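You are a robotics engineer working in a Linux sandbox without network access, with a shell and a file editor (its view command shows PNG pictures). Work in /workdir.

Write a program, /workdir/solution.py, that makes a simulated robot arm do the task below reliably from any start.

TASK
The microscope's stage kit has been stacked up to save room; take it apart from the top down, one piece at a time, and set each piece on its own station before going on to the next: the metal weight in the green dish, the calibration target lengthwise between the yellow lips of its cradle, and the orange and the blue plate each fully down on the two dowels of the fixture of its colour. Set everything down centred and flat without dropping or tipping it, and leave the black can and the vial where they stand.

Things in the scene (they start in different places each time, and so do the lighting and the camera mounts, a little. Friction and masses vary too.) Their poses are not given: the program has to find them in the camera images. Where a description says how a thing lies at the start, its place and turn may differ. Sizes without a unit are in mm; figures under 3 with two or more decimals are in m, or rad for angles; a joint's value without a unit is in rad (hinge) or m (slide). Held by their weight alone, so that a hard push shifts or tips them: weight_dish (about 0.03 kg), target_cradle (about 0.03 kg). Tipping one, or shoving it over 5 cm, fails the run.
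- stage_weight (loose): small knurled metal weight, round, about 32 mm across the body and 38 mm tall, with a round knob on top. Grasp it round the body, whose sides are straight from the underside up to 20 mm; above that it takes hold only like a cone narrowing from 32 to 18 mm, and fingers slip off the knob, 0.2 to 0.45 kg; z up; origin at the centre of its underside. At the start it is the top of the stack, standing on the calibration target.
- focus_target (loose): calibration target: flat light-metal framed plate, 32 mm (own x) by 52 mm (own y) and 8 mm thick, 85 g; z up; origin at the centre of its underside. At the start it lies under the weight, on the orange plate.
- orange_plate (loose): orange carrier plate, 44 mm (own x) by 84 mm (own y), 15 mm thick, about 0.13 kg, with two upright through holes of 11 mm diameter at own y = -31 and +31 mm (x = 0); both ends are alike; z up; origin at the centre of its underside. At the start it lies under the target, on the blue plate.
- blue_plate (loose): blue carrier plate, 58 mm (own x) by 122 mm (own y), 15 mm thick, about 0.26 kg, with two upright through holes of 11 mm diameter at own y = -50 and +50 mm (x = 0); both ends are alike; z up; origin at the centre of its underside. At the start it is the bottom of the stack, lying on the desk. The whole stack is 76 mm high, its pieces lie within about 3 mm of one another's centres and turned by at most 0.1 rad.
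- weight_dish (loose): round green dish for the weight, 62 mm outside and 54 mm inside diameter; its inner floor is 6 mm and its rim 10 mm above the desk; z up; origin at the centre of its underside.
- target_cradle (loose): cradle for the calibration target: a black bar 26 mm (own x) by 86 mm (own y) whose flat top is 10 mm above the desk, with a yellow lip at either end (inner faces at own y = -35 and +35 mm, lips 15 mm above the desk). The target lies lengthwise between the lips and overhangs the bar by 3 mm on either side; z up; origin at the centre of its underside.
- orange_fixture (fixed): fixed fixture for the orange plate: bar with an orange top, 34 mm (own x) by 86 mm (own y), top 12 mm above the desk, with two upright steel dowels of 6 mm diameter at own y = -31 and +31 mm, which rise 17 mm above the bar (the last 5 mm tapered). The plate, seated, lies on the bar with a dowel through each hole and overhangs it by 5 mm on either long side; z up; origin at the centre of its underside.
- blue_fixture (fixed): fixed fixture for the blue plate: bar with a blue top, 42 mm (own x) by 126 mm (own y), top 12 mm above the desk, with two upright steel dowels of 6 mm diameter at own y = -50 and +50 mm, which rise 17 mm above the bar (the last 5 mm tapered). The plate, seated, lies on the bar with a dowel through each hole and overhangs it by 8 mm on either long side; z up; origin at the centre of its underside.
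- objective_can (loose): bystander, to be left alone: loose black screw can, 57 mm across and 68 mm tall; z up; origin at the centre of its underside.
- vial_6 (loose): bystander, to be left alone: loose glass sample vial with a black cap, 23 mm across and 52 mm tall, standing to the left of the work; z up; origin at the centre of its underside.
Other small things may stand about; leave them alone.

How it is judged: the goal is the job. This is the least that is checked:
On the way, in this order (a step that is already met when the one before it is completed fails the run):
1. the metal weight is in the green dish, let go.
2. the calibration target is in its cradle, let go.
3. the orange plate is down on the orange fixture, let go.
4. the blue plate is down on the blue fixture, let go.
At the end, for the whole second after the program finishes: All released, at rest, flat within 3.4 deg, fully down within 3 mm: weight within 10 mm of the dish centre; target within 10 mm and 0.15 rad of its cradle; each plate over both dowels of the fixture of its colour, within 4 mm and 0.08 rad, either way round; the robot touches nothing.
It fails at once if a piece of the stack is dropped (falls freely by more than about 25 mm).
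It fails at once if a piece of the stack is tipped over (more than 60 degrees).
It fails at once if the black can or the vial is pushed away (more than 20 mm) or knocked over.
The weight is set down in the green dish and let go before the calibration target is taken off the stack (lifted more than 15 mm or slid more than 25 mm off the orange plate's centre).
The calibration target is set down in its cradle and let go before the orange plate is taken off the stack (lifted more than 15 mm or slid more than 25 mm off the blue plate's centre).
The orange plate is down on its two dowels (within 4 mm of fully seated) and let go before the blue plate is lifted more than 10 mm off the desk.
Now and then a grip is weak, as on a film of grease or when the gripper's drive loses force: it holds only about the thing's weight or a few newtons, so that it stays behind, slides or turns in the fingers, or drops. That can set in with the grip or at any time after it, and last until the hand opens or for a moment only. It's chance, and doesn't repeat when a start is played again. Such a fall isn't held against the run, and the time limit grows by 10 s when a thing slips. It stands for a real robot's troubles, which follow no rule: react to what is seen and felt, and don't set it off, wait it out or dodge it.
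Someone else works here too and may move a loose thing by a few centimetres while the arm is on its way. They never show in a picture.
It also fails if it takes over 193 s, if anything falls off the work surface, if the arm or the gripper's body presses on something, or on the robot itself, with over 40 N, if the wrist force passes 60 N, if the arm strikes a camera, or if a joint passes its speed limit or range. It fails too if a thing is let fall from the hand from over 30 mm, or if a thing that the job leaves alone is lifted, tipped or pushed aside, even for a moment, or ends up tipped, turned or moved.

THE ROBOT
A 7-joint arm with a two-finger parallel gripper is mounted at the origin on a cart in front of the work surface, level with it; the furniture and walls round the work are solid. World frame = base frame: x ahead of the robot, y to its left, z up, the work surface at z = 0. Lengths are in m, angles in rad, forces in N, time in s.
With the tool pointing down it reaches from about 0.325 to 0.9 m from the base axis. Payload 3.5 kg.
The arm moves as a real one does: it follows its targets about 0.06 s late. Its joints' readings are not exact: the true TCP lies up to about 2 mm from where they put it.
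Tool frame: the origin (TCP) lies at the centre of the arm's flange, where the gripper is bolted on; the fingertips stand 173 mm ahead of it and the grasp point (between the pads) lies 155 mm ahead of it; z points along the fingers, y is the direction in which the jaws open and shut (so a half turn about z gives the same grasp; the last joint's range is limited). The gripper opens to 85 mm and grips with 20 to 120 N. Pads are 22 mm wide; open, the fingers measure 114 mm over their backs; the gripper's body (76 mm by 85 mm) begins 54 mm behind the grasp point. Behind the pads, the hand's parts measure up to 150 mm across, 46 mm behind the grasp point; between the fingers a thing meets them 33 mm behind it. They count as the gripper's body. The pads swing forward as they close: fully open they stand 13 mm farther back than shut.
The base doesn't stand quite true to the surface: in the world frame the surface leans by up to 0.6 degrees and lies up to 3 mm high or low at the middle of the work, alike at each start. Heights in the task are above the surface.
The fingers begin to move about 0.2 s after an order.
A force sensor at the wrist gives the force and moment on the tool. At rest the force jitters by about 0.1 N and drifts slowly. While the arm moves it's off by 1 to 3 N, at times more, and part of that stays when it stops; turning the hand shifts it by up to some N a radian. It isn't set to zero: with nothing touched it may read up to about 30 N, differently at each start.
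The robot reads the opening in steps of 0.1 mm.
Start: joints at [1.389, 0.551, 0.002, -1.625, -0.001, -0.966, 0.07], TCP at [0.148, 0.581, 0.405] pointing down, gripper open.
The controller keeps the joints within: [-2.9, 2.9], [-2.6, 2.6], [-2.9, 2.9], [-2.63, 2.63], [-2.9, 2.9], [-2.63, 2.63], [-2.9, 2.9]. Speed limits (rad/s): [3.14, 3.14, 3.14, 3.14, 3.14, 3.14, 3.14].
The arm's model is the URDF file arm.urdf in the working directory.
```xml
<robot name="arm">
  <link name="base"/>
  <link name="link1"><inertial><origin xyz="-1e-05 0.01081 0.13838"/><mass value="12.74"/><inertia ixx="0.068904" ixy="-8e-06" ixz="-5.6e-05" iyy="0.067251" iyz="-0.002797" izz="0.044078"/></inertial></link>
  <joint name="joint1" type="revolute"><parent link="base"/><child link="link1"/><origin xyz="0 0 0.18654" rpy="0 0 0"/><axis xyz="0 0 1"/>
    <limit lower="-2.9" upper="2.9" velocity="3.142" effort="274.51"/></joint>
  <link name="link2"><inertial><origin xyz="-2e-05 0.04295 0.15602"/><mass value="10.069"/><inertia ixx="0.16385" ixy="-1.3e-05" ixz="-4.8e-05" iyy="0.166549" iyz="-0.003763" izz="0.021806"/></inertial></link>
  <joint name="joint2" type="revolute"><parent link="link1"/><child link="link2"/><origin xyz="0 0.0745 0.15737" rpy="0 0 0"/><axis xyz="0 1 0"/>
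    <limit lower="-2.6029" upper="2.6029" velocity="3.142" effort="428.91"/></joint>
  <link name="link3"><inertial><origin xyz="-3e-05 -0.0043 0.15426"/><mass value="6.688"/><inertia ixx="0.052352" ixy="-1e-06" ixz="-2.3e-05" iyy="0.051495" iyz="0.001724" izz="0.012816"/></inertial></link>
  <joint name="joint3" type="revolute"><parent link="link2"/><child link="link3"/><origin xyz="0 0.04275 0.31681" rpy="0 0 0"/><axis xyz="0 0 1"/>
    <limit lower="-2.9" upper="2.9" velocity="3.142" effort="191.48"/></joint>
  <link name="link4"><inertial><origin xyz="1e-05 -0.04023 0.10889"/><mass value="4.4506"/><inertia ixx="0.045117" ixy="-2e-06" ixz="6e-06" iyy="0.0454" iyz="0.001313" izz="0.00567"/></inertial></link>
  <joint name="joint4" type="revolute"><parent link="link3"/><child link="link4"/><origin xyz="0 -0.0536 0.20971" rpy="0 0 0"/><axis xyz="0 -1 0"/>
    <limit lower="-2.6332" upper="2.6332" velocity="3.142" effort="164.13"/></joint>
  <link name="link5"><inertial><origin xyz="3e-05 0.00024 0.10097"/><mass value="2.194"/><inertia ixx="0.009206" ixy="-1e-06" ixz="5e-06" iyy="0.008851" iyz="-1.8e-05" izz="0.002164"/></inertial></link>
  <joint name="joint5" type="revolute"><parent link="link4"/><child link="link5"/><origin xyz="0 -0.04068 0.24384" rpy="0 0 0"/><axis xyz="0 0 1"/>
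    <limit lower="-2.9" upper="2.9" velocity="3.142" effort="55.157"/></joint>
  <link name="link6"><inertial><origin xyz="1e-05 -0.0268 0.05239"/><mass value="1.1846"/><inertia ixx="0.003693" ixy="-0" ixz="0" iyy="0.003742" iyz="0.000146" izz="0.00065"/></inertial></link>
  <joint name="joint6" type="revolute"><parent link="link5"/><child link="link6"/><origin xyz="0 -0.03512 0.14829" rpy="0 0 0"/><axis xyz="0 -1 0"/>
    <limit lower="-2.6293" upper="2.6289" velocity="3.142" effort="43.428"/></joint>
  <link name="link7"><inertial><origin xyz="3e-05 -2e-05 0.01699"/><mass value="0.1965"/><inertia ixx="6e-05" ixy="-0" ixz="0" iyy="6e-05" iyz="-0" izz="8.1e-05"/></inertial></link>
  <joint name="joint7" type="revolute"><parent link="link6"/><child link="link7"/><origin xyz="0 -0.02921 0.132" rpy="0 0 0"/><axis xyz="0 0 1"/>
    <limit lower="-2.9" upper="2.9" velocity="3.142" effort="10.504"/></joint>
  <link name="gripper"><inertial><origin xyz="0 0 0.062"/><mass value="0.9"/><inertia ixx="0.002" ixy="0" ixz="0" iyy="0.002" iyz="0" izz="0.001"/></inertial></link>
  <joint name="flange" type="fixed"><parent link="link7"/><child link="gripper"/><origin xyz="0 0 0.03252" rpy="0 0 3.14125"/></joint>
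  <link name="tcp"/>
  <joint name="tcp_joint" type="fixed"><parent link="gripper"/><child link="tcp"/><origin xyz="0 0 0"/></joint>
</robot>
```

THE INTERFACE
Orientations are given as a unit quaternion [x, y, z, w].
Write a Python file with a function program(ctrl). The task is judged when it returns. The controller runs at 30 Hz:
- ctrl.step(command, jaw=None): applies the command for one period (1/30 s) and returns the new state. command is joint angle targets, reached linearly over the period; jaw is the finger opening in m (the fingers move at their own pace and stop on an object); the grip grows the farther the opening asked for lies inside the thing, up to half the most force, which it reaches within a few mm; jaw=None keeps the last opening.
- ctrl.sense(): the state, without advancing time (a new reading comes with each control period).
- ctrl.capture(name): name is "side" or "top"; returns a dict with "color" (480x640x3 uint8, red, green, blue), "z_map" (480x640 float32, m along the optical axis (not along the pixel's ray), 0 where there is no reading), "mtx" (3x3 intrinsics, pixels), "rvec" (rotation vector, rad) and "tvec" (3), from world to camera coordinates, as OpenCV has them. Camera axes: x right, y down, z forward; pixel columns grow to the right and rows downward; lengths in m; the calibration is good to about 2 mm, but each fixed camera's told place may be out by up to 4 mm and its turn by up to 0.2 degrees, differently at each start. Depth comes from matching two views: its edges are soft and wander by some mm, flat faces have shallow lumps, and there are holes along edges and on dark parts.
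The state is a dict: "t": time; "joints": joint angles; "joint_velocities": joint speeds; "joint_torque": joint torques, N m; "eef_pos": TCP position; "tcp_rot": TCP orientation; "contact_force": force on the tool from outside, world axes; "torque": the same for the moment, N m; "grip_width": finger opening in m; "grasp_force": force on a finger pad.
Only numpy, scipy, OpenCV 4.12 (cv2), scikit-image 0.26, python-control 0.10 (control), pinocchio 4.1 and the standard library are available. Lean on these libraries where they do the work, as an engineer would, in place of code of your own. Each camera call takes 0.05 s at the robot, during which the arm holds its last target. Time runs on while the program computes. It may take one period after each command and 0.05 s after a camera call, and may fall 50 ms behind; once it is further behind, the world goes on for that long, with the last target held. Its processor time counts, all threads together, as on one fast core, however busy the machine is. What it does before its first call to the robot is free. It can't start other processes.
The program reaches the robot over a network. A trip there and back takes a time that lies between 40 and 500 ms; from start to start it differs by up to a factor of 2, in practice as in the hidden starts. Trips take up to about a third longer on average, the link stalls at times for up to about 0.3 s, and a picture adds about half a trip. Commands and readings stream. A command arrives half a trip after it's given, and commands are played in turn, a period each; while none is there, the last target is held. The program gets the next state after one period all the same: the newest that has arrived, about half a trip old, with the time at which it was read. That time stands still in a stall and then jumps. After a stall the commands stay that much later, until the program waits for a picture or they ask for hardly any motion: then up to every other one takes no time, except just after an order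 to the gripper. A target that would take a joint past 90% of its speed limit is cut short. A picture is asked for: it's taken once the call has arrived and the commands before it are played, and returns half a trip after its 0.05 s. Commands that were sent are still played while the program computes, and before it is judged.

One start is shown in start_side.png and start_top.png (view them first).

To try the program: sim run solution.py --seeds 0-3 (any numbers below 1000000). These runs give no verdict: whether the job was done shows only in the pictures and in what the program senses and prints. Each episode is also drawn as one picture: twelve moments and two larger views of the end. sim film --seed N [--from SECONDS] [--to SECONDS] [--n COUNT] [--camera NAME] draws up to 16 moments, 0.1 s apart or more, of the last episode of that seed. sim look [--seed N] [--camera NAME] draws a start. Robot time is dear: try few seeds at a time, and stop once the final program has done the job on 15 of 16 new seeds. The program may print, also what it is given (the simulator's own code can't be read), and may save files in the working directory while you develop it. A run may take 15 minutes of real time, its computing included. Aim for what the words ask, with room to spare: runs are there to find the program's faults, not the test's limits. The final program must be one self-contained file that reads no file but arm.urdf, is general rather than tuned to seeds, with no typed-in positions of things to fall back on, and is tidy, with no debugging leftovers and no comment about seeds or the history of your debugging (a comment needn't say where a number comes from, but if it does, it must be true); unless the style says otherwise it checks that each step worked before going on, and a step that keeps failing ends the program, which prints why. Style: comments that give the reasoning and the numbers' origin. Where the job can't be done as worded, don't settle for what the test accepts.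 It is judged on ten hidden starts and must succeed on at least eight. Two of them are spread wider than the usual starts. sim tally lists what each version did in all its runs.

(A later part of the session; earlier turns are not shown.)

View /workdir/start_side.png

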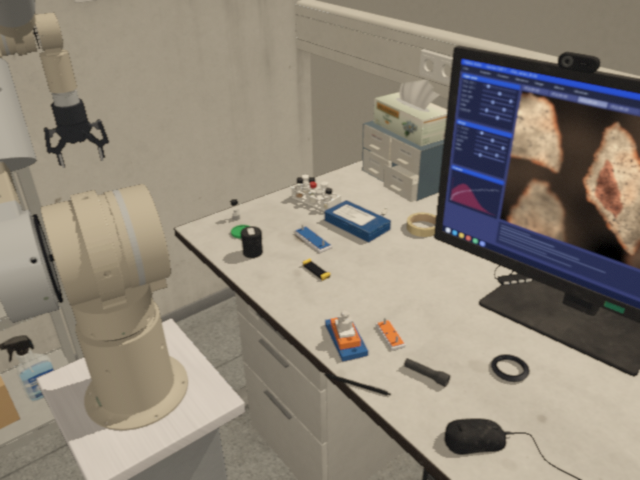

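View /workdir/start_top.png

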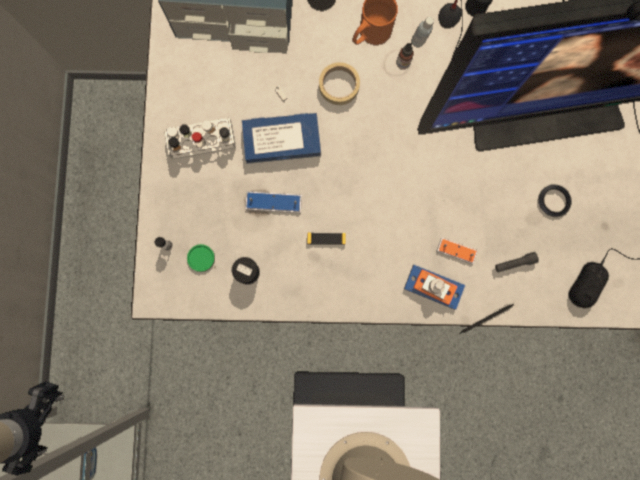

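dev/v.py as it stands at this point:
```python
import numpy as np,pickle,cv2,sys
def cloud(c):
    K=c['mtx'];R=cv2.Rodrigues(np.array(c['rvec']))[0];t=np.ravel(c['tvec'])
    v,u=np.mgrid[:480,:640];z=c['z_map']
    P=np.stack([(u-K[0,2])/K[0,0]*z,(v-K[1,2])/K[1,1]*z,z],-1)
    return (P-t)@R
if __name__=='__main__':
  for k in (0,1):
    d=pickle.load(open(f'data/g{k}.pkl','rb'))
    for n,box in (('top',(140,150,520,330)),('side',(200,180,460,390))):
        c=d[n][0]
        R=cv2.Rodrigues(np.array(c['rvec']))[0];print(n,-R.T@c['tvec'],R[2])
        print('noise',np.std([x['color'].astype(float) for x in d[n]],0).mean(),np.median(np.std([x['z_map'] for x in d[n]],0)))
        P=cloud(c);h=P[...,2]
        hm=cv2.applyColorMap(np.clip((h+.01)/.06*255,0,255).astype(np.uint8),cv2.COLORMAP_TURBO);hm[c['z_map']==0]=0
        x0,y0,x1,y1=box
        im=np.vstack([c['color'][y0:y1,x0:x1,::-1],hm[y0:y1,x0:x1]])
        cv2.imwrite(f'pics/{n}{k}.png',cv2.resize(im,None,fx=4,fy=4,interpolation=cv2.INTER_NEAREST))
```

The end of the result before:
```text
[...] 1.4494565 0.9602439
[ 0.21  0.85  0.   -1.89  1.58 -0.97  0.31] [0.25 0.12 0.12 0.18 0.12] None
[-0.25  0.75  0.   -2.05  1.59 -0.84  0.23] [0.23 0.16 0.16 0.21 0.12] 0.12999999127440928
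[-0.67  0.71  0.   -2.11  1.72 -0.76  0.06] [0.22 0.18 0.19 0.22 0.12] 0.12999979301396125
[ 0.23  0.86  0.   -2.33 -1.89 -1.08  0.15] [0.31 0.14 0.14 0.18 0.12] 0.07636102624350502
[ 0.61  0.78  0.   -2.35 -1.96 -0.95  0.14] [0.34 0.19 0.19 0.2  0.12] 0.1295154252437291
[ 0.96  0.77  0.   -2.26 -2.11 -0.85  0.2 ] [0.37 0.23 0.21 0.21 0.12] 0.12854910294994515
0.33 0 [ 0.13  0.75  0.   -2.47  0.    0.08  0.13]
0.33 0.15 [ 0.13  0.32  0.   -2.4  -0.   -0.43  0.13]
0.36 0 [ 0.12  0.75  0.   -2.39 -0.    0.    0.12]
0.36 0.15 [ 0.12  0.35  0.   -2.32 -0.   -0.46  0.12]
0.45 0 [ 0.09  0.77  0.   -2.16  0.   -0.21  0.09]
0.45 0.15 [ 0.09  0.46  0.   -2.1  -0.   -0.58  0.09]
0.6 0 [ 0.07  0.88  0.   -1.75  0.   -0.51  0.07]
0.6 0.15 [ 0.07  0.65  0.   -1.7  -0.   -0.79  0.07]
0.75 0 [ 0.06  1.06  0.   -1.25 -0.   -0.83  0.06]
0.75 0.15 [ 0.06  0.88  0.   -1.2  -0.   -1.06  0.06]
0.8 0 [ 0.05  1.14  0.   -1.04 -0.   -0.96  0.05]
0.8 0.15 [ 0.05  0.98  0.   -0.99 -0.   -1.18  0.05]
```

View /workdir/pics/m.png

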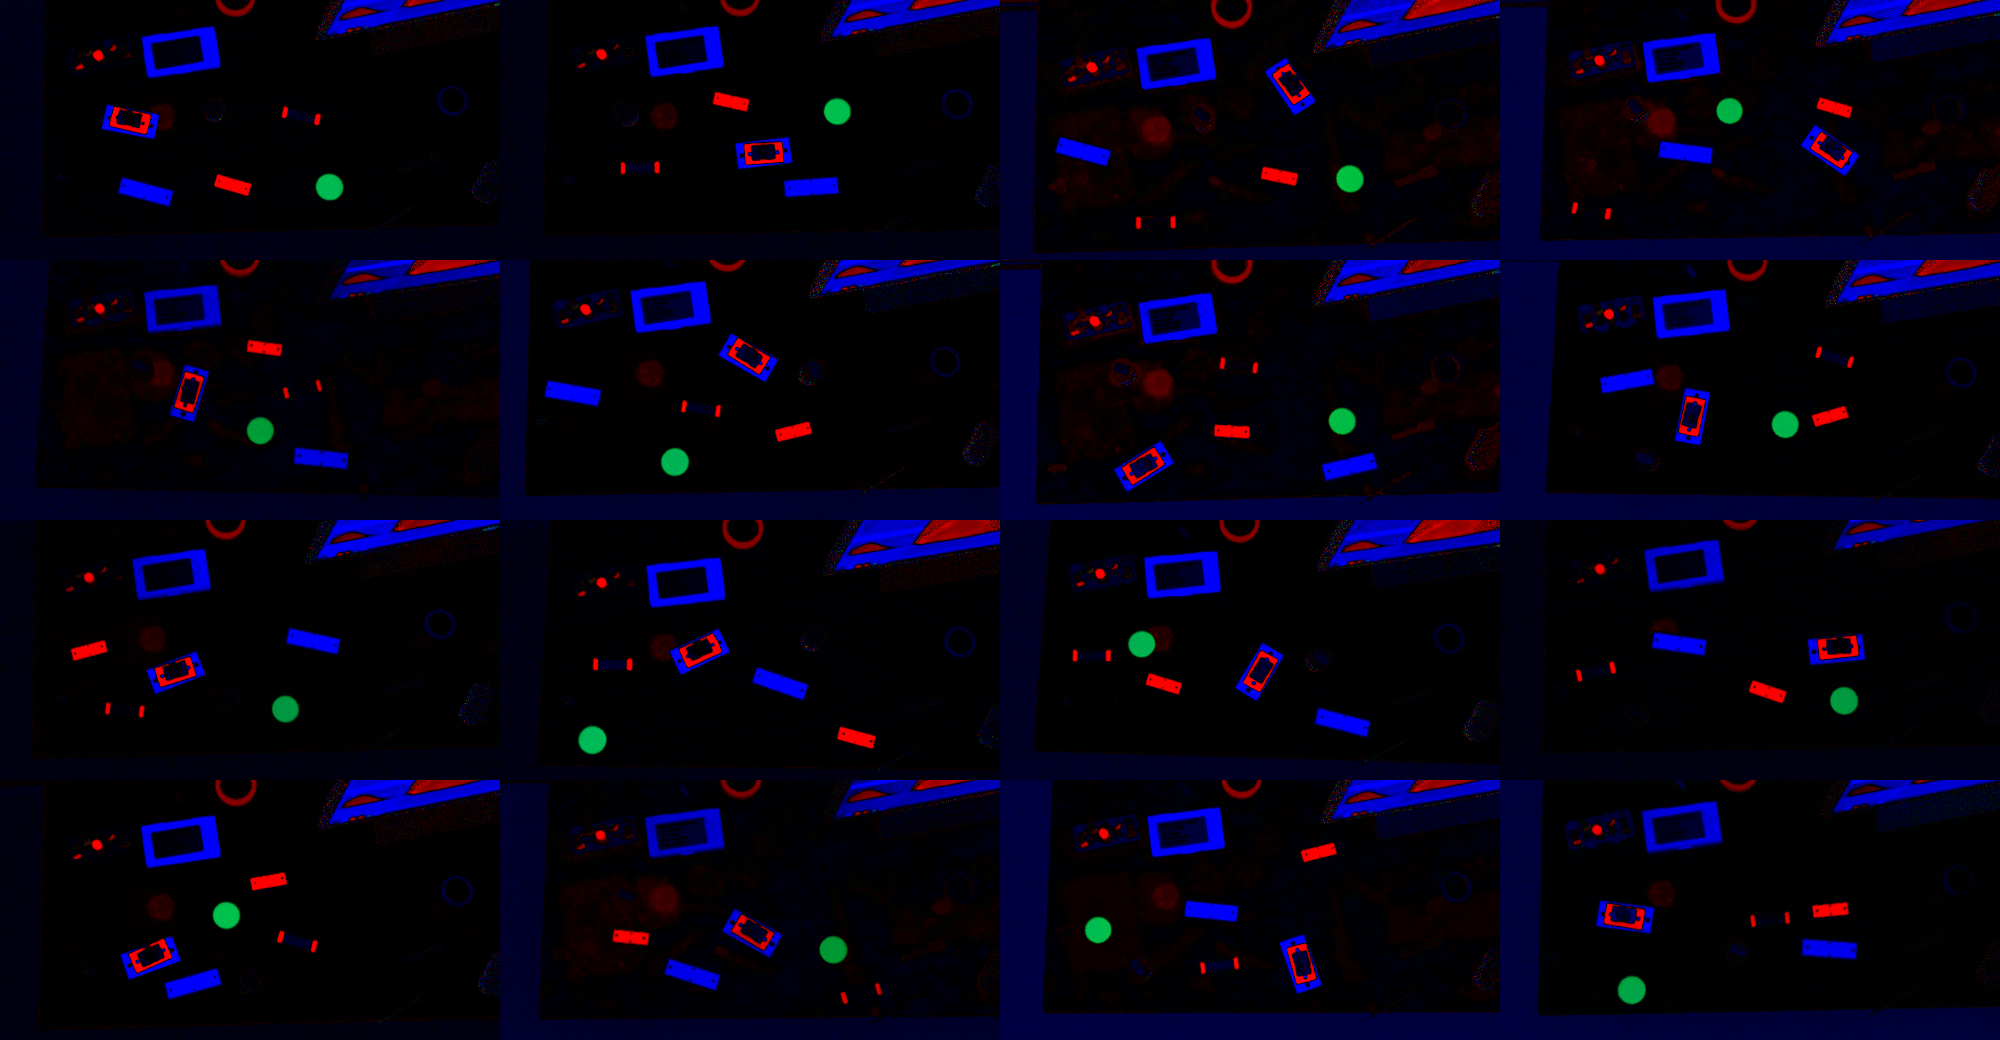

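```bash
cd /workdir; cat > solution.py <<'E'
"""Take the microscope's stage kit apart and set each piece on its station.

Things are located in the top camera's colour picture, by fitting outlines of
their known size; depth is too lumpy for more than heights and obstacles.  The
camera's told pose is first corrected against the arm's own hand, and the desk's
height is found by touch.  Every piece is then looked at, gripped, carried low,
set down by feel and looked at again; whatever is not right is done once more.

Work is done in the desk frame: the base frame, leaned and raised so that the
desk is z = 0.  A pose is (x, y, yaw), yaw being the direction of a thing's long
side.  The hand's pose is (x, y, z, yaw), for the tips of the shut fingers.
"""
from dataclasses import dataclass

import cv2
import numpy as np
import pinocchio as pin
from scipy import ndimage, optimize
from scipy.spatial.transform import Rotation
from skimage.graph import route_through_array

MM = 1e-3
DT = 1 / 30
TIME_LIMIT = 193.0
TIP = 173 * MM            # flange to the tips of the shut fingers
TRAVEL_Z = 120 * MM       # empty hand: well over the stack (76) and the can (68)
CARRY_Z = 36 * MM         # a carried piece's underside: just over the dowels (29)
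ATTEMPTS = 4              # per piece


@dataclass(frozen=True)
class Thing:
    """What can be seen of a thing from above.  Sizes are the task's, in m."""
    name: str
    colour: str
    length: float
    width: float
    top: float            # height of the top face over the underside
    side: float           # how far the colour reaches down the side faces
    round: bool = False


WEIGHT = Thing("weight", "metal", 32 * MM, 32 * MM, 20 * MM, 20 * MM, True)
TARGET = Thing("target", "metal", 52 * MM, 32 * MM, 8 * MM, 8 * MM)
ORANGE = Thing("orange plate", "warm", 84 * MM, 44 * MM, 15 * MM, 15 * MM)
BLUE = Thing("blue plate", "blue", 122 * MM, 58 * MM, 15 * MM, 15 * MM)
DISH = Thing("dish", "green", 62 * MM, 62 * MM, 10 * MM, 10 * MM, True)
CRADLE = Thing("cradle", "lips", 86 * MM, 26 * MM, 12 * MM, 10 * MM)
ORANGE_FIXTURE = Thing("orange fixture", "warm", 86 * MM, 34 * MM, 12 * MM, 0.0)
BLUE_FIXTURE = Thing("blue fixture", "blue", 126 * MM, 42 * MM, 12 * MM, 0.0)


@dataclass(frozen=True)
class Move:
    """One piece's way from the stack to its station."""
    piece: Thing
    station: Thing
    level: float          # height of the underside in the stack
    seat: float           # ... and on the station
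    tips: float           # height of the fingertips over the underside, gripped
    feel: float           # from this far over the seat the piece goes down by feel
    tolerance: float      # how far off centre it may end


MOVES = (
    Move(WEIGHT, DISH, 38 * MM, 6 * MM, 7 * MM, 14 * MM, 6 * MM),
    Move(TARGET, CRADLE, 30 * MM, 10 * MM, 2 * MM, 9 * MM, 6 * MM),
    Move(ORANGE, ORANGE_FIXTURE, 15 * MM, 12 * MM, 3 * MM, 24 * MM, 3.5 * MM),
    Move(BLUE, BLUE_FIXTURE, 0.0, 12 * MM, 3 * MM, 24 * MM, 3.5 * MM),
)


class Failure(Exception):
    """The job cannot go on."""


class Retry(Exception):
    """This attempt at a piece went wrong; look again and repeat it."""


def rot2(angle):
    c, s = np.cos(angle), np.sin(angle)
    return np.array([[c, -s], [s, c]])


def half_turn(angle):
    """The angle modulo half a turn, within +-90 degrees."""
    return (angle + np.pi / 2) % np.pi - np.pi / 2


def unit(v):
    return v / np.linalg.norm(v)


def distance(a, b):
    return float(np.hypot(a[0] - b[0], a[1] - b[1]))


# ---------------------------------------------------------------- the arm

class Slip(Exception):
    """The opening changed while a piece was held."""


class Arm:
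    """Kinematics, smooth moves, moves by feel and the gripper."""

    def __init__(self, ctrl, model):
        self.ctrl, self.model, self.data = ctrl, model, model.createData()
        self.tcp = model.getFrameId("tcp")
        self.desk = pin.SE3.Identity()      # the desk frame in the base frame
        self.state = ctrl.sense()
        self.q = np.array(self.state["joints"])     # the last target given
        self.jaw = None
        self.held = None                    # the opening at which a piece is held

    def forward(self, q):
        """Fingertips' frame in the desk frame."""
        pin.framesForwardKinematics(self.model, self.data, q)
        return self.desk.actInv(self.data.oMf[self.tcp] * pin.SE3(np.eye(3), np.array([0, 0, TIP])))

    def inverse(self, tips, q, still):
        """Joints for a fingertip frame, from the guess q, with joint `still` kept at zero."""
        goal = self.desk * tips * pin.SE3(np.eye(3), np.array([0, 0, -TIP]))
        q = q.copy()
        q[still] = 0.0
        free = np.arange(7) != still
        for _ in range(100):
            jac = pin.computeFrameJacobian(self.model, self.data, q, self.tcp, pin.LOCAL_WORLD_ALIGNED)[:, free]
            now = pin.updateFramePlacement(self.model, self.data, self.tcp)
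            error = np.r_[goal.translation - now.translation, pin.log3(goal.rotation @ now.rotation.T)]
            if np.abs(error).max() < 1e-5:
                if np.all(np.abs(q) < self.model.upperPositionLimit - 0.02):
                    return q
                break
            dq = np.linalg.solve(jac.T @ jac + 1e-6 * np.eye(6), jac.T @ error)
            q[free] += dq * min(1.0, 0.3 / np.abs(dq).max())
        raise Failure(f"the point {tips.translation.round(3)} is out of reach")

    def joints_for(self, pose):
        """Joints for the hand pointing down.  Joint 5 is the one kept at zero,
        because near the base it lines up with joint 7 and would spin."""
        x, y, z, yaw = pose
        turn = pin.rpy.rpyToMatrix(np.pi, 0.0, yaw)
        bearing = np.arctan2(y, x)
        guess = np.array([bearing, 0.7, 0.0, -1.9, 0.0, -0.5, bearing - yaw])
        return self.inverse(pin.SE3(turn, np.array([x, y, z])), guess, 4)

    def pose_of(self, q):
        frame = self.forward(q)
        yaw = np.arctan2(frame.rotation[1, 0], frame.rotation[0, 0])
        # Of the equal angles, the one that joints 1 and 7 give.
        yaw += 2 * np.pi * np.round((q[0] - q[6] - yaw) / (2 * np.pi))
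        return np.r_[frame.translation, yaw]

    @property
    def pose(self):
        """Where the hand was last told to be."""
        return self.pose_of(self.q)

    @property
    def sensed(self):
        """Where the hand was at the last reading."""
        return self.pose_of(np.array(self.state["joints"]))

    def nearest_yaw(self, xy, yaw):
        """Of the two equal grasps the one needing less turn, if joint 7 has room for it."""
        bearing = np.arctan2(xy[1], xy[0])
        nearest = self.pose[3] + half_turn(yaw - self.pose[3])
        return nearest if abs(nearest - bearing) < 2.5 else bearing + half_turn(yaw - bearing)

    def step(self, q):
        self.q = q
        self.state = self.ctrl.step(q, self.jaw)
        if self.held is not None and abs(self.state["grip_width"] - self.held) > 2.5 * MM:
            self.held = None
            raise Slip

    def wait(self, seconds):
        for _ in range(round(seconds / DT)):
            self.step(self.q)

    def settle(self):
        """Wait until the readings, which come late, show the arm at its target."""
        for _ in range(60):
            self.step(self.q)
            if np.abs(self.state["joints"] - self.q).max() < 1.5e-3:
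                return

    def follow(self, joints, speed, blend=0.4):
        """Pass through joint targets at no more than `speed` at the fingertips and
        2 rad/s (under two thirds of the limit) at any joint.  A Hann window of
        `blend` seconds rounds off the start, the corners and the stop."""
        joints = np.vstack([self.q, joints])
        points = np.array([self.forward(q).translation for q in joints])
        spans = np.maximum(np.linalg.norm(np.diff(points, axis=0), axis=1) / speed,
                           np.abs(np.diff(joints, axis=0)).max(axis=1) / 2.0)
        times = np.r_[0.0, np.cumsum(spans + 1e-9)]
        window = np.hanning(round(blend / DT) + 2)[1:-1]
        ticks = np.arange(2 - len(window), np.ceil(times[-1] / DT) + len(window)) * DT
        path = np.column_stack([np.convolve(np.interp(ticks, times, column), window / window.sum(), "valid")
                                for column in joints.T])
        for i, q in enumerate(path):
            try:
                self.step(q)
            except Slip:
                # Brake along the path instead of stopping dead.
                for ahead in np.cumsum(np.linspace(1, 0, 7)[1:-1]):
                    self.step(np.array([np.interp(i + ahead, np.arange(len(path)), c) for c in path.T]))
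                raise

    def move(self, poses, speed, blend=0.4):
        """Straight lines through hand poses."""
        corners = np.vstack([self.pose, poses])
        dense = [np.linspace(a, b, 2 + int(np.linalg.norm(b[:3] - a[:3]) / 0.02))[1:]
                 for a, b in zip(corners, corners[1:])]
        self.follow([self.joints_for(p) for p in np.vstack(dense)], speed, blend)

    def move_z(self, z, speed, blend=0.3):
        self.move(np.r_[self.pose[:2], z, self.pose[3]], speed, blend)

    def travel(self, goal):
        """Take the empty hand up, across at travel height and down to `goal`."""
        start = self.pose
        line = np.linspace(start, goal, 12)
        line[:, 2] = np.linspace(max(start[2], TRAVEL_Z), max(goal[2], TRAVEL_Z), len(line))
        # Bend the line round the base, near which the arm cannot point down.
        reach = np.linalg.norm(line[:, :2], axis=1)
        line[:, :2] *= (np.maximum(reach, min(reach[0], reach[-1], 0.45)) / reach)[:, None]
        if start[2] < TRAVEL_Z - 30 * MM:
            self.move_z(TRAVEL_Z - 30 * MM, 0.25, 0.25)
        self.move(np.vstack([line[1:], goal]), 0.7)

    def force(self):
        return self.desk.rotation.T @ np.array(self.state["contact_force"])

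    def tare(self):
        """The sensor's reading with nothing touched; it changes with every fast move."""
        self.settle()
        readings = []
        for _ in range(4):
            self.step(self.q)
            readings.append(self.force())
        return np.mean(readings, axis=0)

    def press(self, lowest, zero):
        """Go down until something is felt; the force felt, or None at height `lowest`.

        Against the desk the arm gives only 1 mm for 23 N (measured), and readings
        are late, so the target never leads the last reading by more than 1.4 mm.
        That bounds the force to about 35 N however the link behaves."""
        pose = self.pose
        for _ in range(round(20 / DT)):
            z, force = self.sensed[2], self.force() - zero
            if force[2] > 4.0 or np.linalg.norm(force[:2]) > 8.0:
                self.wait(0.1)
                force = self.force() - zero
                pose[2] = self.sensed[2]    # take the load off again
                self.step(self.joints_for(pose))
                return force
            if z < lowest + 0.3 * MM:
                break
            pose[2] = min(pose[2], max(pose[2] - 0.010 * DT, z - 1.4 * MM, lowest))
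            self.step(self.joints_for(pose))
        return None

    def set_jaw(self, opening):
        """Order an opening, wait until the fingers have stopped and return where."""
        self.held, self.jaw = None, opening
        first, start = self.state["grip_width"], self.state["t"]
        history = []
        for _ in range(90):
            self.step(self.q)
            now, width = self.state["t"], self.state["grip_width"]
            history.append((now, width))
            if abs(width - opening) < 0.7 * MM:
                break
            recent = [w for t, w in history if t > now - 0.2]
            begun = abs(width - first) > 1 * MM or now - start > 1.2
            if begun and len(recent) > 3 and np.ptp(recent) < 0.25 * MM:
                break
        return self.state["grip_width"]

    def sight_clearance(self, q, eye, point):
        """Least distance of the arm's centre line from the line of sight to a point."""
        tips = self.forward(q).translation
        knots = [self.desk.actInv(self.data.oMi[i].translation) for i in range(2, 8)] + [tips]
        body = np.vstack([np.linspace(a, b, 6) for a, b in zip(knots, knots[1:])])
        return np.linalg.norm(np.cross(body - point, unit(eye - point)), axis=1).min()


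def pad_retreat(opening):
    """How far the tips stand back from where they are when shut.  The pads swing on
    a circle; a 57 mm radius, upright at 11 mm opening, gives the task's 13 mm at 85."""
    return 57 * MM - np.sqrt((57 * MM) ** 2 - (opening / 2 - 5.5 * MM) ** 2)


# ---------------------------------------------------------------- pictures

class Grid:
    """A raster over the part of the desk in the arm's reach; rows run along x."""
    LOW, HIGH = np.array([0.28, -0.44]), np.array([0.84, 0.64])

    def __init__(self, cell):
        self.cell = cell
        self.shape = tuple(np.round((self.HIGH - self.LOW) / cell).astype(int))
        self.xy = self.LOW + cell * np.moveaxis(np.indices(self.shape), 0, -1)

    def index(self, xy):
        cells = np.round((np.asarray(xy)[..., :2] - self.LOW) / self.cell).astype(int)
        return tuple(np.moveaxis(np.clip(cells, 0, np.array(self.shape) - 1), -1, 0))

    def footprint(self, thing, pose, grow=0.0):
        return inside(thing, (self.xy - pose[:2]) @ rot2(pose[2]), grow)


FINE, COARSE = Grid(2 * MM), Grid(5 * MM)


def inside(thing, local, grow=0.0):
    """Which points, given in a thing's own axes, lie within its outline grown by `grow`."""
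    if thing.round:
        return np.linalg.norm(local, axis=-1) < thing.width / 2 + grow
    return (np.abs(local[..., 0]) < thing.length / 2 + grow) & (np.abs(local[..., 1]) < thing.width / 2 + grow)


def told_pose(frame):
    """Base frame to camera frame, as the robot reports it."""
    turn = Rotation.from_rotvec(np.ravel(frame["rvec"])).as_matrix()
    return pin.SE3(turn, np.array(frame["tvec"], float).ravel())


def project(camera, mtx, points):
    rays = (points @ camera.rotation.T + camera.translation) @ mtx.T
    return rays[..., :2] / rays[..., 2:]


def cloud(camera, mtx, depth):
    """The point seen in each pixel; NaN where there is no reading."""
    rows, cols = np.indices(depth.shape)
    z = np.where(depth > 0, depth, np.nan)
    local = np.dstack([(cols - mtx[0, 2]) / mtx[0, 0] * z, (rows - mtx[1, 2]) / mtx[1, 1] * z, z])
    return (local - camera.translation) @ camera.rotation


def near_desk(points):
    return np.all((points[..., :2] > Grid.LOW) & (points[..., :2] < Grid.HIGH), axis=-1) & (np.abs(points[..., 2]) < 15 * MM)


def fit_plane(points):
    """(a, b, c) of the desk z = a x + b y + c, leaving out what lies on it."""
    points = points[near_desk(points)][::5]
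    if len(points) < 500:
        raise Failure("the desk is not in view")
    design, keep = np.c_[points[:, :2], np.ones(len(points))], slice(None)
    for _ in range(4):
        plane = np.linalg.lstsq(design[keep], points[keep, 2], rcond=None)[0]
        keep = np.abs(points[:, 2] - design @ plane) < 6 * MM
    return plane


def plane_frame(plane):
    normal = unit(np.r_[-plane[:2], 1.0])
    return pin.SE3(pin.exp3(np.cross([0.0, 0.0, 1.0], normal)), np.array([0.0, 0.0, plane[2]]))


class Camera:
    """A fixed camera, set up from a first picture with the arm out of the way."""

    def __init__(self, frame):
        self.mtx = np.array(frame["mtx"], float)
        self.told = told_pose(frame)
        points = cloud(self.told, self.mtx, frame["z_map"])
        self.plane = fit_plane(points)
        # The desk is near white: dividing by its colour removes the light's tint.
        self.white = np.median(frame["color"][near_desk(points)], axis=0).astype(np.float32)
        self.pose = self.told * plane_frame(self.plane)     # desk frame to camera frame

    @property
    def eye(self):
        return self.pose.inverse().translation

    def sample(self, image, points):
        """An image's values where a 2-D array of points appears in it."""
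        pixels = project(self.pose, self.mtx, points).astype(np.float32)
        return cv2.remap(image, pixels, None, cv2.INTER_CUBIC, borderMode=cv2.BORDER_REPLICATE)


def tint(rgb, colour):
    """Strength of a colour, little changed by shade: the painted things have 0.3
    to 0.6 in every lighting looked at, the desk and its stains under 0.2."""
    r, g, b = np.moveaxis(rgb, -1, 0)
    excess = {"blue": b - r, "warm": r - b, "green": 1.5 * (g - np.maximum(r, b))}[colour]
    return excess / (np.maximum(np.maximum(r, g), b) + 0.1)


def ramp(values, low, high):
    return np.clip((values - low) / (high - low), 0, 1).astype(np.float32)


class View:
    """One picture, and the finding of things in it."""

    def __init__(self, camera, frame):
        self.camera = camera
        self.rgb = frame["color"].astype(np.float32) / camera.white
        self.depth = cv2.medianBlur(frame["z_map"].astype(np.float32), 5)
        self._relief = None

    def plan(self, z):
        """The picture redrawn on the fine grid, true to scale at height z."""
        return self.camera.sample(self.rgb, np.dstack([FINE.xy, np.full(FINE.shape, z)]))

    @property
    def relief(self):
        """Height over the desk on the coarse grid; NaN where nothing was seen."""
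        if self._relief is None:
            camera = self.camera
            points = cloud(camera.pose, camera.mtx, self.depth)
            # Heights count from the desk as this camera's depth has it.
            points[..., 2] = cloud(camera.told * plane_frame(camera.plane), camera.mtx, self.depth)[..., 2]
            points = points[np.all((points[..., :2] > Grid.LOW) & (points[..., :2] < Grid.HIGH), axis=-1)]
            relief = np.full(COARSE.shape, -np.inf)
            np.maximum.at(relief, COARSE.index(points), points[:, 2])
            self._relief = np.where(np.isfinite(relief), relief, np.nan)
        return self._relief

    def search(self, thing, layers, allowed=True):
        """Best pose and its score (1 is perfect) for a template.  Each layer is an
        image on the fine grid, a region in the thing's own axes and a weight."""
        reach = int(np.hypot(thing.length, thing.width) / 2 / FINE.cell) + 6
        offsets = FINE.cell * (np.moveaxis(np.indices((2 * reach + 1,) * 2), 0, -1) - reach)
        best = (-np.inf, None)
        for yaw in [0.0] if thing.round else np.arange(24) * np.pi / 24:
            local, kernels = offsets @ rot2(yaw), {}
            for image, region, weight in layers:
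                mask = region(local)
                kernels.setdefault(id(image), [image, 0.0])[1] += weight * mask / mask.sum()
            score = sum(cv2.filter2D(image, -1, kernel.astype(np.float32)) for image, kernel in kernels.values())
            score = np.where(allowed, score, -np.inf)
            cell = np.unravel_index(score.argmax(), score.shape)
            if score[cell] > best[0]:
                best = (score[cell], np.r_[FINE.xy[cell], yaw])
        return best

    def find(self, thing, base=0.0, cover=None):
        """Pose of a coloured thing whose underside is at height `base`.  `cover` is
        a thing that may hide its middle."""
        plan = self.plan(base + thing.top)
        colour = ramp(tint(plan, "warm" if thing.colour == "lips" else thing.colour), 0.15, 0.35)

        def body(local):
            return inside(thing, local, -1 * MM)

        def around(local):
            return inside(thing, local, 7 * MM) & ~inside(thing, local, 1 * MM)

        if thing.colour == "lips":
            black = 1 - ramp(plan.max(axis=-1), 0.45, 0.7)
            layers = [(colour, lambda p: body(p) & (np.abs(p[..., 0]) > 35 * MM), 0.7),
                      (black, lambda p: body(p) & (np.abs(p[..., 0]) < 33 * MM) & ~(cover is not None and inside(cover, p)), 0.3)]
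        else:
            layers = [(colour, lambda p: body(p) & ~(cover is not None and inside(cover, p, 2 * MM)), 1.0)]
        score, pose = self.search(thing, layers + [(colour, around, -1.0)])
        if score < 0.5:
            raise Failure(f"the {thing.name} cannot be seen")
        self.score = score
        return self.refine(thing, pose, base)

    def refine(self, thing, pose, base):
        """Fit the outline to the colour edge, to a fraction of a pixel (2.2 mm)."""
        if thing.round:
            angles = np.linspace(0, 2 * np.pi, 60, endpoint=False)
            normals = np.c_[np.cos(angles), np.sin(angles)]
            points = normals * thing.width / 2
        else:
            half = np.array([thing.length, thing.width]) / 2
            points, normals = [], []
            for normal in np.array([[1, 0], [-1, 0], [0, 1], [0, -1]]):
                along = np.abs(normal[::-1])
                span = along @ half - 3 * MM    # blur rounds the corners
                for s in np.linspace(-span, span, int(span / MM)):
                    points.append(normal * half + s * along)
                    normals.append(normal)
            points, normals = np.array(points), np.array(normals, float)
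        # Channel mixes that are zero on the desk, lit or shaded, and rise into the thing.
        mix = {"blue": [-1, 0, 1], "warm": [1, 0, -1], "green": [-0.5, 1, -0.5], "lips": [0, 0, -1]}.get(thing.colour)
        steps = np.arange(-8, 8.1, 0.5) * MM
        pose = pose.copy()
        for window in (6 * MM, 4 * MM, 3 * MM):
            arm, out = points @ rot2(pose[2]).T, normals @ rot2(pose[2]).T
            # A side face that the camera sees is darker than the top and counts as
            # about two thirds coloured, so there the edge appears that far down.
            facing = np.sum(out * (self.camera.eye[:2] - pose[:2]), axis=1) > 0
            z = base + thing.top - facing * 0.65 * thing.side
            xy = pose[:2] + arm[:, None] + steps[:, None] * out[:, None]
            slope = -np.gradient(self.camera.sample(self.rgb, np.dstack([xy, np.repeat(z[:, None], len(steps), 1)])), axis=1)
            edge = np.linalg.norm(slope, axis=-1) if mix is None else np.maximum(slope @ mix, 0)
            peak = steps[np.argmax(edge * (np.abs(steps) <= window), axis=1)]
            mass = edge ** 2 * (np.abs(steps - peak[:, None]) < 3.1 * MM) + 1e-12
            offset = mass @ steps / mass.sum(axis=1)
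            strength = np.sqrt(mass.sum(axis=1))
            trust = np.minimum(strength / np.median(strength), 1.0)
            # Unknowns: shift, turn, and a growth all round that takes up the blur's bias.
            design = np.c_[out, arm[:, 0] * out[:, 1] - arm[:, 1] * out[:, 0], np.ones(len(out))]
            fit = optimize.least_squares(lambda d: trust * (design @ d - offset), np.zeros(4),
                                         jac=lambda d: trust[:, None] * design, loss="soft_l1", f_scale=0.5 * MM,
                                         gtol=None, ftol=1e-4)
            pose += fit.x[:3] * [1, 1, not thing.round]
        self.fit = (fit.x[3], np.median(np.abs(fit.fun)))
        return pose


def hand_offset(view, empty, hand):
    """How far along its jaw axis the hand appears from where the arm has it, and how
    sure that is.  Seen from within its plane of symmetry the black hand is its own
    mirror image, so no model of it is needed: the mirror line is sought."""
    cell = 0.5 * MM
    back, across = np.meshgrid(np.arange(-70 * MM, 0, 2 * cell), np.arange(-170, 171) * cell, indexing="ij")
    points = hand.translation + back[..., None] * hand.rotation[:, 2] + across[..., None] * hand.rotation[:, 1]
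    brightness = view.camera.sample(view.rgb.max(axis=-1), points)
    # Count only what is nearly as black as the hand, so that its shadow drops out,
    # and only over a background that was bright.
    black = np.percentile(brightness, 10)
    dark = 1 - ramp(brightness, black + 0.06, black + 0.26)
    usable = ndimage.minimum_filter(empty.camera.sample(empty.rgb.max(axis=-1), points), 7) > black + 0.35
    shifts = np.arange(-60, 61)
    mismatch = []
    for shift in shifts:
        mirrored = np.roll(dark[:, ::-1], shift, axis=1)
        both = usable & np.roll(usable[:, ::-1], shift, axis=1)
        mismatch.append(np.sum(both * (dark - mirrored) ** 2) / (np.sum(both * (dark ** 2 + mirrored ** 2)) + 1e-6))
    best = int(np.argmin(mismatch))
    return shifts[best] * cell / 2, mismatch[best]


# ---------------------------------------------------------------- routes

def spread(heights, radius):
    """The greatest height within `radius` of each coarse cell."""
    size = 2 * round(radius / COARSE.cell) + 1
    return cv2.dilate(heights.astype(np.float32), cv2.getStructuringElement(cv2.MORPH_ELLIPSE, (size, size)))


class Terrain:
    """What stands on the desk, for routing a carried piece."""

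    def __init__(self, view, ignore=None):
        relief = view.relief
        self.heights = np.nan_to_num(relief).clip(0)
        rgb = view.plan(0.0)[FINE.index(COARSE.xy)]
        # Things too flat for the depth picture still show as dark or coloured.
        marked = (rgb.max(axis=-1) < 0.42) | (np.ptp(rgb, axis=-1) > 0.3)
        self.off_desk = spread(np.nan_to_num(relief) < -30 * MM, 5 * MM) > 0
        self.taken = ndimage.binary_opening(self.heights > 8 * MM) | marked | self.off_desk
        if ignore is not None:
            self.taken &= ~ignore
        self.room = ndimage.distance_transform_edt(~self.taken) * COARSE.cell

    def free_spot(self, near, room):
        """The spot nearest to `near` with `room` all round, or with the most there is."""
        reach = np.linalg.norm(COARSE.xy, axis=-1)
        cost = np.linalg.norm(COARSE.xy - near[:2], axis=-1) + 20 * np.maximum(room - self.room, 0)
        cost[(reach < 0.40) | (reach > 0.72) | (spread(self.heights, 120 * MM) > TRAVEL_Z)] = np.inf
        return COARSE.xy[np.unravel_index(cost.argmin(), cost.shape)]

    def route(self, start, goal, radius, floor):
        """Points (x, y, height of the underside) from start to goal for a load of
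        this radius.  The route keeps low and over bare desk where it can, so that a
        piece that slips has a short fall and lands flat, harming nothing."""
        # The hand is 150 mm across from 64 mm over the tips up; 15 mm to spare.
        need = np.maximum(spread(self.heights, radius + 15 * MM) + 10 * MM, spread(self.heights, 95 * MM) - 45 * MM)
        need = np.maximum(need, floor)
        cost = (1 + 6 * (1 - ramp(self.room, radius, radius + 45 * MM)) + 10 * (self.room < radius / 2)
                + 400 * (need - floor) + 100 * spread(self.off_desk, 30 * MM))
        cost[np.linalg.norm(COARSE.xy, axis=-1) < 0.35] += 1000
        cells, _ = route_through_array(cost, COARSE.index(start), COARSE.index(goal))
        line = np.vstack([start[:2], COARSE.xy[tuple(np.transpose(cells))], goal[:2]])
        line = ndimage.gaussian_filter1d(line, 4, axis=0, mode="nearest")
        line = np.vstack([start[:2], line[::3], goal[:2]])
        return np.c_[line, ndimage.maximum_filter1d(need[COARSE.index(line)], 3)]


# ---------------------------------------------------------------- the job

class Job:
    def __init__(self, ctrl, model):
        self.ctrl, self.arm = ctrl, Arm(ctrl, model)
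        top, side = ctrl.capture("top"), ctrl.capture("side")
        self.cameras = {"top": Camera(top), "side": Camera(side)}
        self.first = self.top = View(self.cameras["top"], top)
        self.side = View(self.cameras["side"], side)
        # Each camera may be turned by 0.2 degrees: average their idea of the desk.
        self.arm.desk = plane_frame((self.cameras["top"].plane + self.cameras["side"].plane) / 2)
        self.park = self.arm.pose       # at the start the arm hides nothing
        self.fixtures = {}

    def log(self, text):
        print(f"{self.arm.state['t']:6.1f} s  {text}")

    def picture(self, name):
        frame = self.ctrl.capture(name)
        self.arm.state = self.ctrl.sense()
        return View(self.cameras[name], frame)

    def look(self):
        """Clear the view and take new pictures."""
        self.arm.travel(self.park)
        self.top, self.side = self.picture("top"), self.picture("side")

    # -- calibration

    def sight_hand(self):
        """Show the hand to the top camera at three places across the arm's range,
        leaning to one side and then to the other, which gives two directions at
        each.  Returns (point, jaw axis, pixel at which it appeared), in the base frame."""
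        arm, camera = self.arm, self.cameras["top"]
        arm.jaw = 50 * MM
        places = [(0.7, 0.64), (0.25, 0.58), (-0.2, 0.56)]      # bearing, reach
        sightings = []
        for lean, tour in ((-1, places), (1, places[::-1])):
            for i, (bearing, reach) in enumerate(tour):
                point = np.array([reach * np.cos(bearing), reach * np.sin(bearing), TRAVEL_Z + 10 * MM])
                sight = unit(camera.eye - point)
                jaw = unit(np.cross(sight, [np.cos(bearing + 0.9 * lean), np.sin(bearing + 0.9 * lean), 0]))
                fingers = unit(np.cross(jaw, sight) - sight)    # 45 degrees off the line of sight
                frame = pin.SE3(np.column_stack([np.cross(jaw, fingers), jaw, fingers]), point)
                q = arm.inverse(frame, np.array([bearing, 0.6, 0, -1.7, 0.8 * lean, -0.8, 0]), 2)
                # Change sides by way of a raised, upright hand, lest the fingers dip.
                upright = [arm.joints_for(np.r_[point[:2], 0.2, bearing])] if i == 0 and sightings else []
                arm.follow(upright + [q], 0.7)
                arm.wait(0.2)
                view = self.picture("top")
                hand = arm.forward(np.array(arm.state["joints"]))
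                offset, mismatch = hand_offset(view, self.first, hand)
                print("hand", offset, mismatch)
                if mismatch < 0.2:
                    middle, axis = hand.translation - 35 * MM * hand.rotation[:, 2], hand.rotation[:, 1]
                    pixel = project(camera.pose, camera.mtx, middle + offset * axis)
                    sightings.append((arm.desk.act(middle), arm.desk.rotation @ axis, pixel, lean))
        if len(sightings) < 4:
            raise Failure("the top camera does not see the hand well enough to be calibrated")
        arm.jaw = 0.0
        arm.follow([arm.joints_for(np.r_[point[:2], 0.17, bearing])], 0.7)
        return sightings

    def touch_desk(self, near):
        """Feel the desk with shut fingers and set the desk frame's height by it."""
        arm = self.arm
        spot = Terrain(self.top).free_spot(near, 80 * MM)
        arm.travel(np.r_[spot, TRAVEL_Z, arm.pose[3]])
        arm.move_z(10 * MM, 0.2)    # the cameras have the desk within about 6 mm
        if arm.press(-12 * MM, arm.tare()) is None:
            raise Failure("the desk was not felt where the cameras show it")
        arm.desk = arm.desk * pin.SE3(np.eye(3), np.array([0, 0, arm.sensed[2]]))
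        arm.move_z(30 * MM, 0.15)
        return spot

    def calibrate(self):
        """The told camera pose and the arm may disagree by 10 mm, and a hole leaves
        its dowel 2.5 mm: fit a correction to the camera's pose."""
        camera = self.cameras["top"]
        stack = self.top.find(BLUE, cover=ORANGE)
        sightings = self.sight_hand()
        spot = self.touch_desk(stack)
        desk = self.arm.desk
        seen_desk = camera.told.act(np.r_[spot, camera.plane @ np.r_[spot, 1]])

        def corrected(d):
            return pin.SE3(pin.exp3(d[3:]), d[:3]) * camera.told

        def misses(d):
            for point, axis, pixel, _ in sightings:
                here, beside = project(corrected(d), camera.mtx, np.array([point, point + MM * axis]))
                yield (pixel - here) @ (beside - here) / np.sum((beside - here) ** 2)

        def residuals(d):
            # Each term over its likely error: hand 0.5 mm, depth 2 mm, told pose 3 mm and 2 mrad.
            height = desk.actInv(corrected(d).actInv(seen_desk))[2]
            return np.r_[np.array(list(misses(d))) / 0.5, height / (2 * MM), d[:3] / (3 * MM), d[3:] / 2e-3]

        fit = optimize.least_squares(residuals, np.zeros(6), x_scale=1e-3, loss="soft_l1", f_scale=2.0)
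        camera.pose = corrected(fit.x) * desk
        print("cal", fit.x.round(4), np.round(list(misses(fit.x)), 2), desk.translation, desk.rotation[:, 2])
        self.first._relief = None
        for fixture in (ORANGE_FIXTURE, BLUE_FIXTURE):
            self.fixtures[fixture] = self.first.find(fixture)

    # -- one piece

    def locate(self, move):
        top = self.top
        if move.piece is BLUE:
            return top.find(BLUE), 0.0
        pose = top.find(ORANGE, 15 * MM, cover=TARGET)
        if move.piece is not ORANGE:
            pose = top.refine(TARGET, pose, 30 * MM)
        return pose, move.level

    def pick(self, move, pose, base):
        arm, piece = self.arm, move.piece
        arm.jaw = piece.width + 22 * MM
        arm.travel(np.r_[pose[:2], base + piece.top + 35 * MM, arm.nearest_yaw(pose, pose[2])])
        self.picture("side")
        arm.move_z(base + move.tips - pad_retreat(piece.width), 0.1)
        arm.settle()
        width = arm.set_jaw(piece.width - 7 * MM)
        self.log(f"grip {width} {arm.state['grasp_force']}")
        if abs(width - piece.width) > 3 * MM:
            raise Retry(f"the fingers closed to {width / MM:.0f} mm")
        arm.held = width

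    def carry(self, move, terrain, goal, yaw):
        arm, piece = self.arm, move.piece
        drop = move.tips - pad_retreat(piece.width)
        radius = max(np.hypot(piece.length, piece.width) / 2, piece.width / 2 + 20 * MM)
        start = arm.pose
        route = terrain.route(start, goal, radius, CARRY_Z)
        route[:, 2] += drop
        route[0, 2] = max(route[0, 2], start[2] + 12 * MM)
        arm.move_z(route[0, 2], 0.08)
        arm.move(np.c_[route, np.linspace(start[3], yaw, len(route))], 0.22, 0.5)

    def transfer(self, move):
        arm = self.arm
        pose, base = self.locate(move)
        station = self.fixtures.get(move.station)
        if station is None:
            station = self.top.find(move.station)
        self.log(f"{move.piece.name} {pose} -> {station}")
        terrain = Terrain(self.top)
        own = COARSE.footprint(move.piece, pose, 15 * MM)
        terrain.heights[own] = np.minimum(terrain.heights[own], base)
        self.pick(move, pose, base)
        self.carry(move, terrain, station, arm.pose[3] if move.piece.round else arm.nearest_yaw(station, station[2]))
        self.picture("side")
        seat = move.seat + move.tips - pad_retreat(move.piece.width)
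        arm.move_z(seat + move.feel, 0.08)
        force = arm.press(seat - 4 * MM, arm.tare())
        self.log(f"contact {force} at {(arm.sensed[2] - seat) / MM:.1f}")
        arm.set_jaw(move.piece.width + 14 * MM)

    def run(self):
        self.calibrate()
        for move in MOVES:
            try:
                self.transfer(move)
            except Slip:
                self.log("slip")
                self.arm.wait(1.0)
                self.arm.set_jaw(0.08)
                self.look()
                return
            self.look()


def program(ctrl):
    model = pin.buildModelFromUrdf("arm.urdf")
    cv2.setNumThreads(1)
    try:
        Job(ctrl, model).run()
    except Failure as reason:
        print(f"stopped: {reason}")
E
cat > dev/wrap.py <<'E'

# ---- recording wrapper (development only)
_program = program
def program(ctrl):
    import pickle, os
    rec={'steps':[],'pics':[],'job':None}
    class C:
        def step(s,q,jaw=None):
            st=ctrl.step(q,jaw);rec['steps'].append((np.array(q),jaw,st));return st
        def sense(s): return ctrl.sense()
        def capture(s,n):
            f=ctrl.capture(n);rec['pics'].append((n,f,ctrl.sense()));return f
    _cal=Job.calibrate
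    def cal(self):
        _cal(self);rec['job']=(self.cameras['top'].pose.homogeneous,self.arm.desk.homogeneous)
    Job.calibrate=cal
    try: _program(C())
    finally:
        Job.calibrate=_cal
        k=len(os.listdir('data'));pickle.dump(rec,open(f'data/r{k}.pkl','wb'));print('record',k)
E
cat > dev/run.sh <<'E'
#!/bin/bash
cd /workdir; cat solution.py $2 dev/wrap.py > dev/cur.py; sim run dev/cur.py --seeds $1
E
chmod +x dev/run.sh
cat > dev/t0.py <<'E'
import sys,pickle,time; sys.path.insert(0,'.')
from solution import *
for k in (0,1):
    f=pickle.load(open(f'data/g{k}.pkl','rb'))['top'];c=Camera(f[0])
    for fr in f[:2]:
      v=View(c,fr)
      for a in ((BLUE,0,ORANGE),(ORANGE,.015,TARGET),(DISH,),(CRADLE,),(ORANGE_FIXTURE,),(BLUE_FIXTURE,)):
        t=time.time();p=v.find(*a);print(a[0].name,(p*1e3).round(1),round(float(v.score),2),(np.array(v.fit)*1e3).round(2),round(time.time()-t,2))
    t=time.time();T=Terrain(v);print(T.route(np.array([.55,-.15]),np.array([.57,.4]),.04,.036).round(3)[::4],T.free_spot(np.array([.55,-.15]),.08),time.time()-t)
E
python dev/t0.py
```

```text
blue plate [ 541.9 -162.1 2177.8] 0.68 [-0.36  0.5 ] 0.17
orange plate [ 540.8 -163.6 2199.6] 0.88 [0.53 0.17] 0.23
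dish [569.4 365.1   0. ] 0.99 [-1.14  0.16] 0.03
cradle [ 465.2  400.4 1219.2] 0.94 [-0.19  0.31] 0.45
orange fixture [ 658.5  -49.7 1728.8] 0.85 [-3.3   0.12] 0.24
blue fixture [ 610.2  190.3 1229.2] 0.82 [-3.77  0.13] 0.16
blue plate [ 542.  -162.1 2177.6] 0.68 [-0.35  0.47] 0.16
orange plate [ 540.8 -163.6 2200.1] 0.88 [0.54 0.15] 0.23
dish [569.4 365.1   0. ] 0.99 [-1.13  0.17] 0.03
cradle [ 465.2  400.4 1219.5] 0.94 [-0.19  0.3 ] 0.44
orange fixture [ 658.5  -49.7 1729.5] 0.85 [-3.31  0.12] 0.24
blue fixture [ 610.2  190.3 1230.3] 0.83 [-3.77  0.12] 0.16
[[ 0.55  -0.15   0.087]
 [ 0.582 -0.11   0.087]
 [ 0.575 -0.05   0.036]
 [ 0.58   0.01   0.036]
 [ 0.577  0.07   0.036]
 [ 0.53   0.13   0.037]
 [ 0.496  0.19   0.036]
 [ 0.496  0.25   0.036]
 [ 0.5    0.31   0.036]
 [ 0.514  0.37   0.036]
 [ 0.559  0.404  0.036]] [ 0.43  -0.195] 0.06084418296813965
blue plate [ 647.8   46.9 1784.6] 0.72 [-0.78  0.22] 0.16
orange plate [ 647.8   48.4 1786.9] 0.78 [0.17 0.2 ] 0.24
dish [513.7 349.6   0. ] 0.98 [-1.28  0.16] 0.03
cradle [ 540.8  246.3 1597.4] 0.96 [-0.3   0.28] 0.44
orange fixture [ 574.1 -115.5 1504.4] 0.9 [-3.37  0.14] 0.25
blue fixture [ 456.2  134.1 1884.7] 0.84 [-3.6   0.14] 0.17
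blue plate [ 647.8   46.9 1784.6] 0.72 [-0.77  0.21] 0.16
orange plate [ 647.8   48.4 1787.2] 0.78 [0.16 0.18] 0.24
dish [513.7 349.6   0. ] 0.98 [-1.27  0.15] 0.03
cradle [ 540.8  246.3 1598.7] 0.96 [-0.32  0.29] 0.44
orange fixture [ 574.1 -115.6 1504.6] 0.9 [-3.38  0.14] 0.24
blue fixture [ 456.2  134.1 1884.4] 0.84 [-3.62  0.13] 0.16
[[ 0.55  -0.15   0.036]
 [ 0.53  -0.119  0.036]
 [ 0.498 -0.06   0.036]
 [ 0.519  0.     0.036]
 [ 0.545  0.06   0.036]
 [ 0.553  0.119  0.036]
 [ 0.602  0.171  0.036]
 [ 0.62   0.23   0.036]
 [ 0.62   0.29   0.036]
 [ 0.623  0.35   0.036]
 [ 0.599  0.396  0.036]] [ 0.525 -0.225] 0.05430960655212402
```

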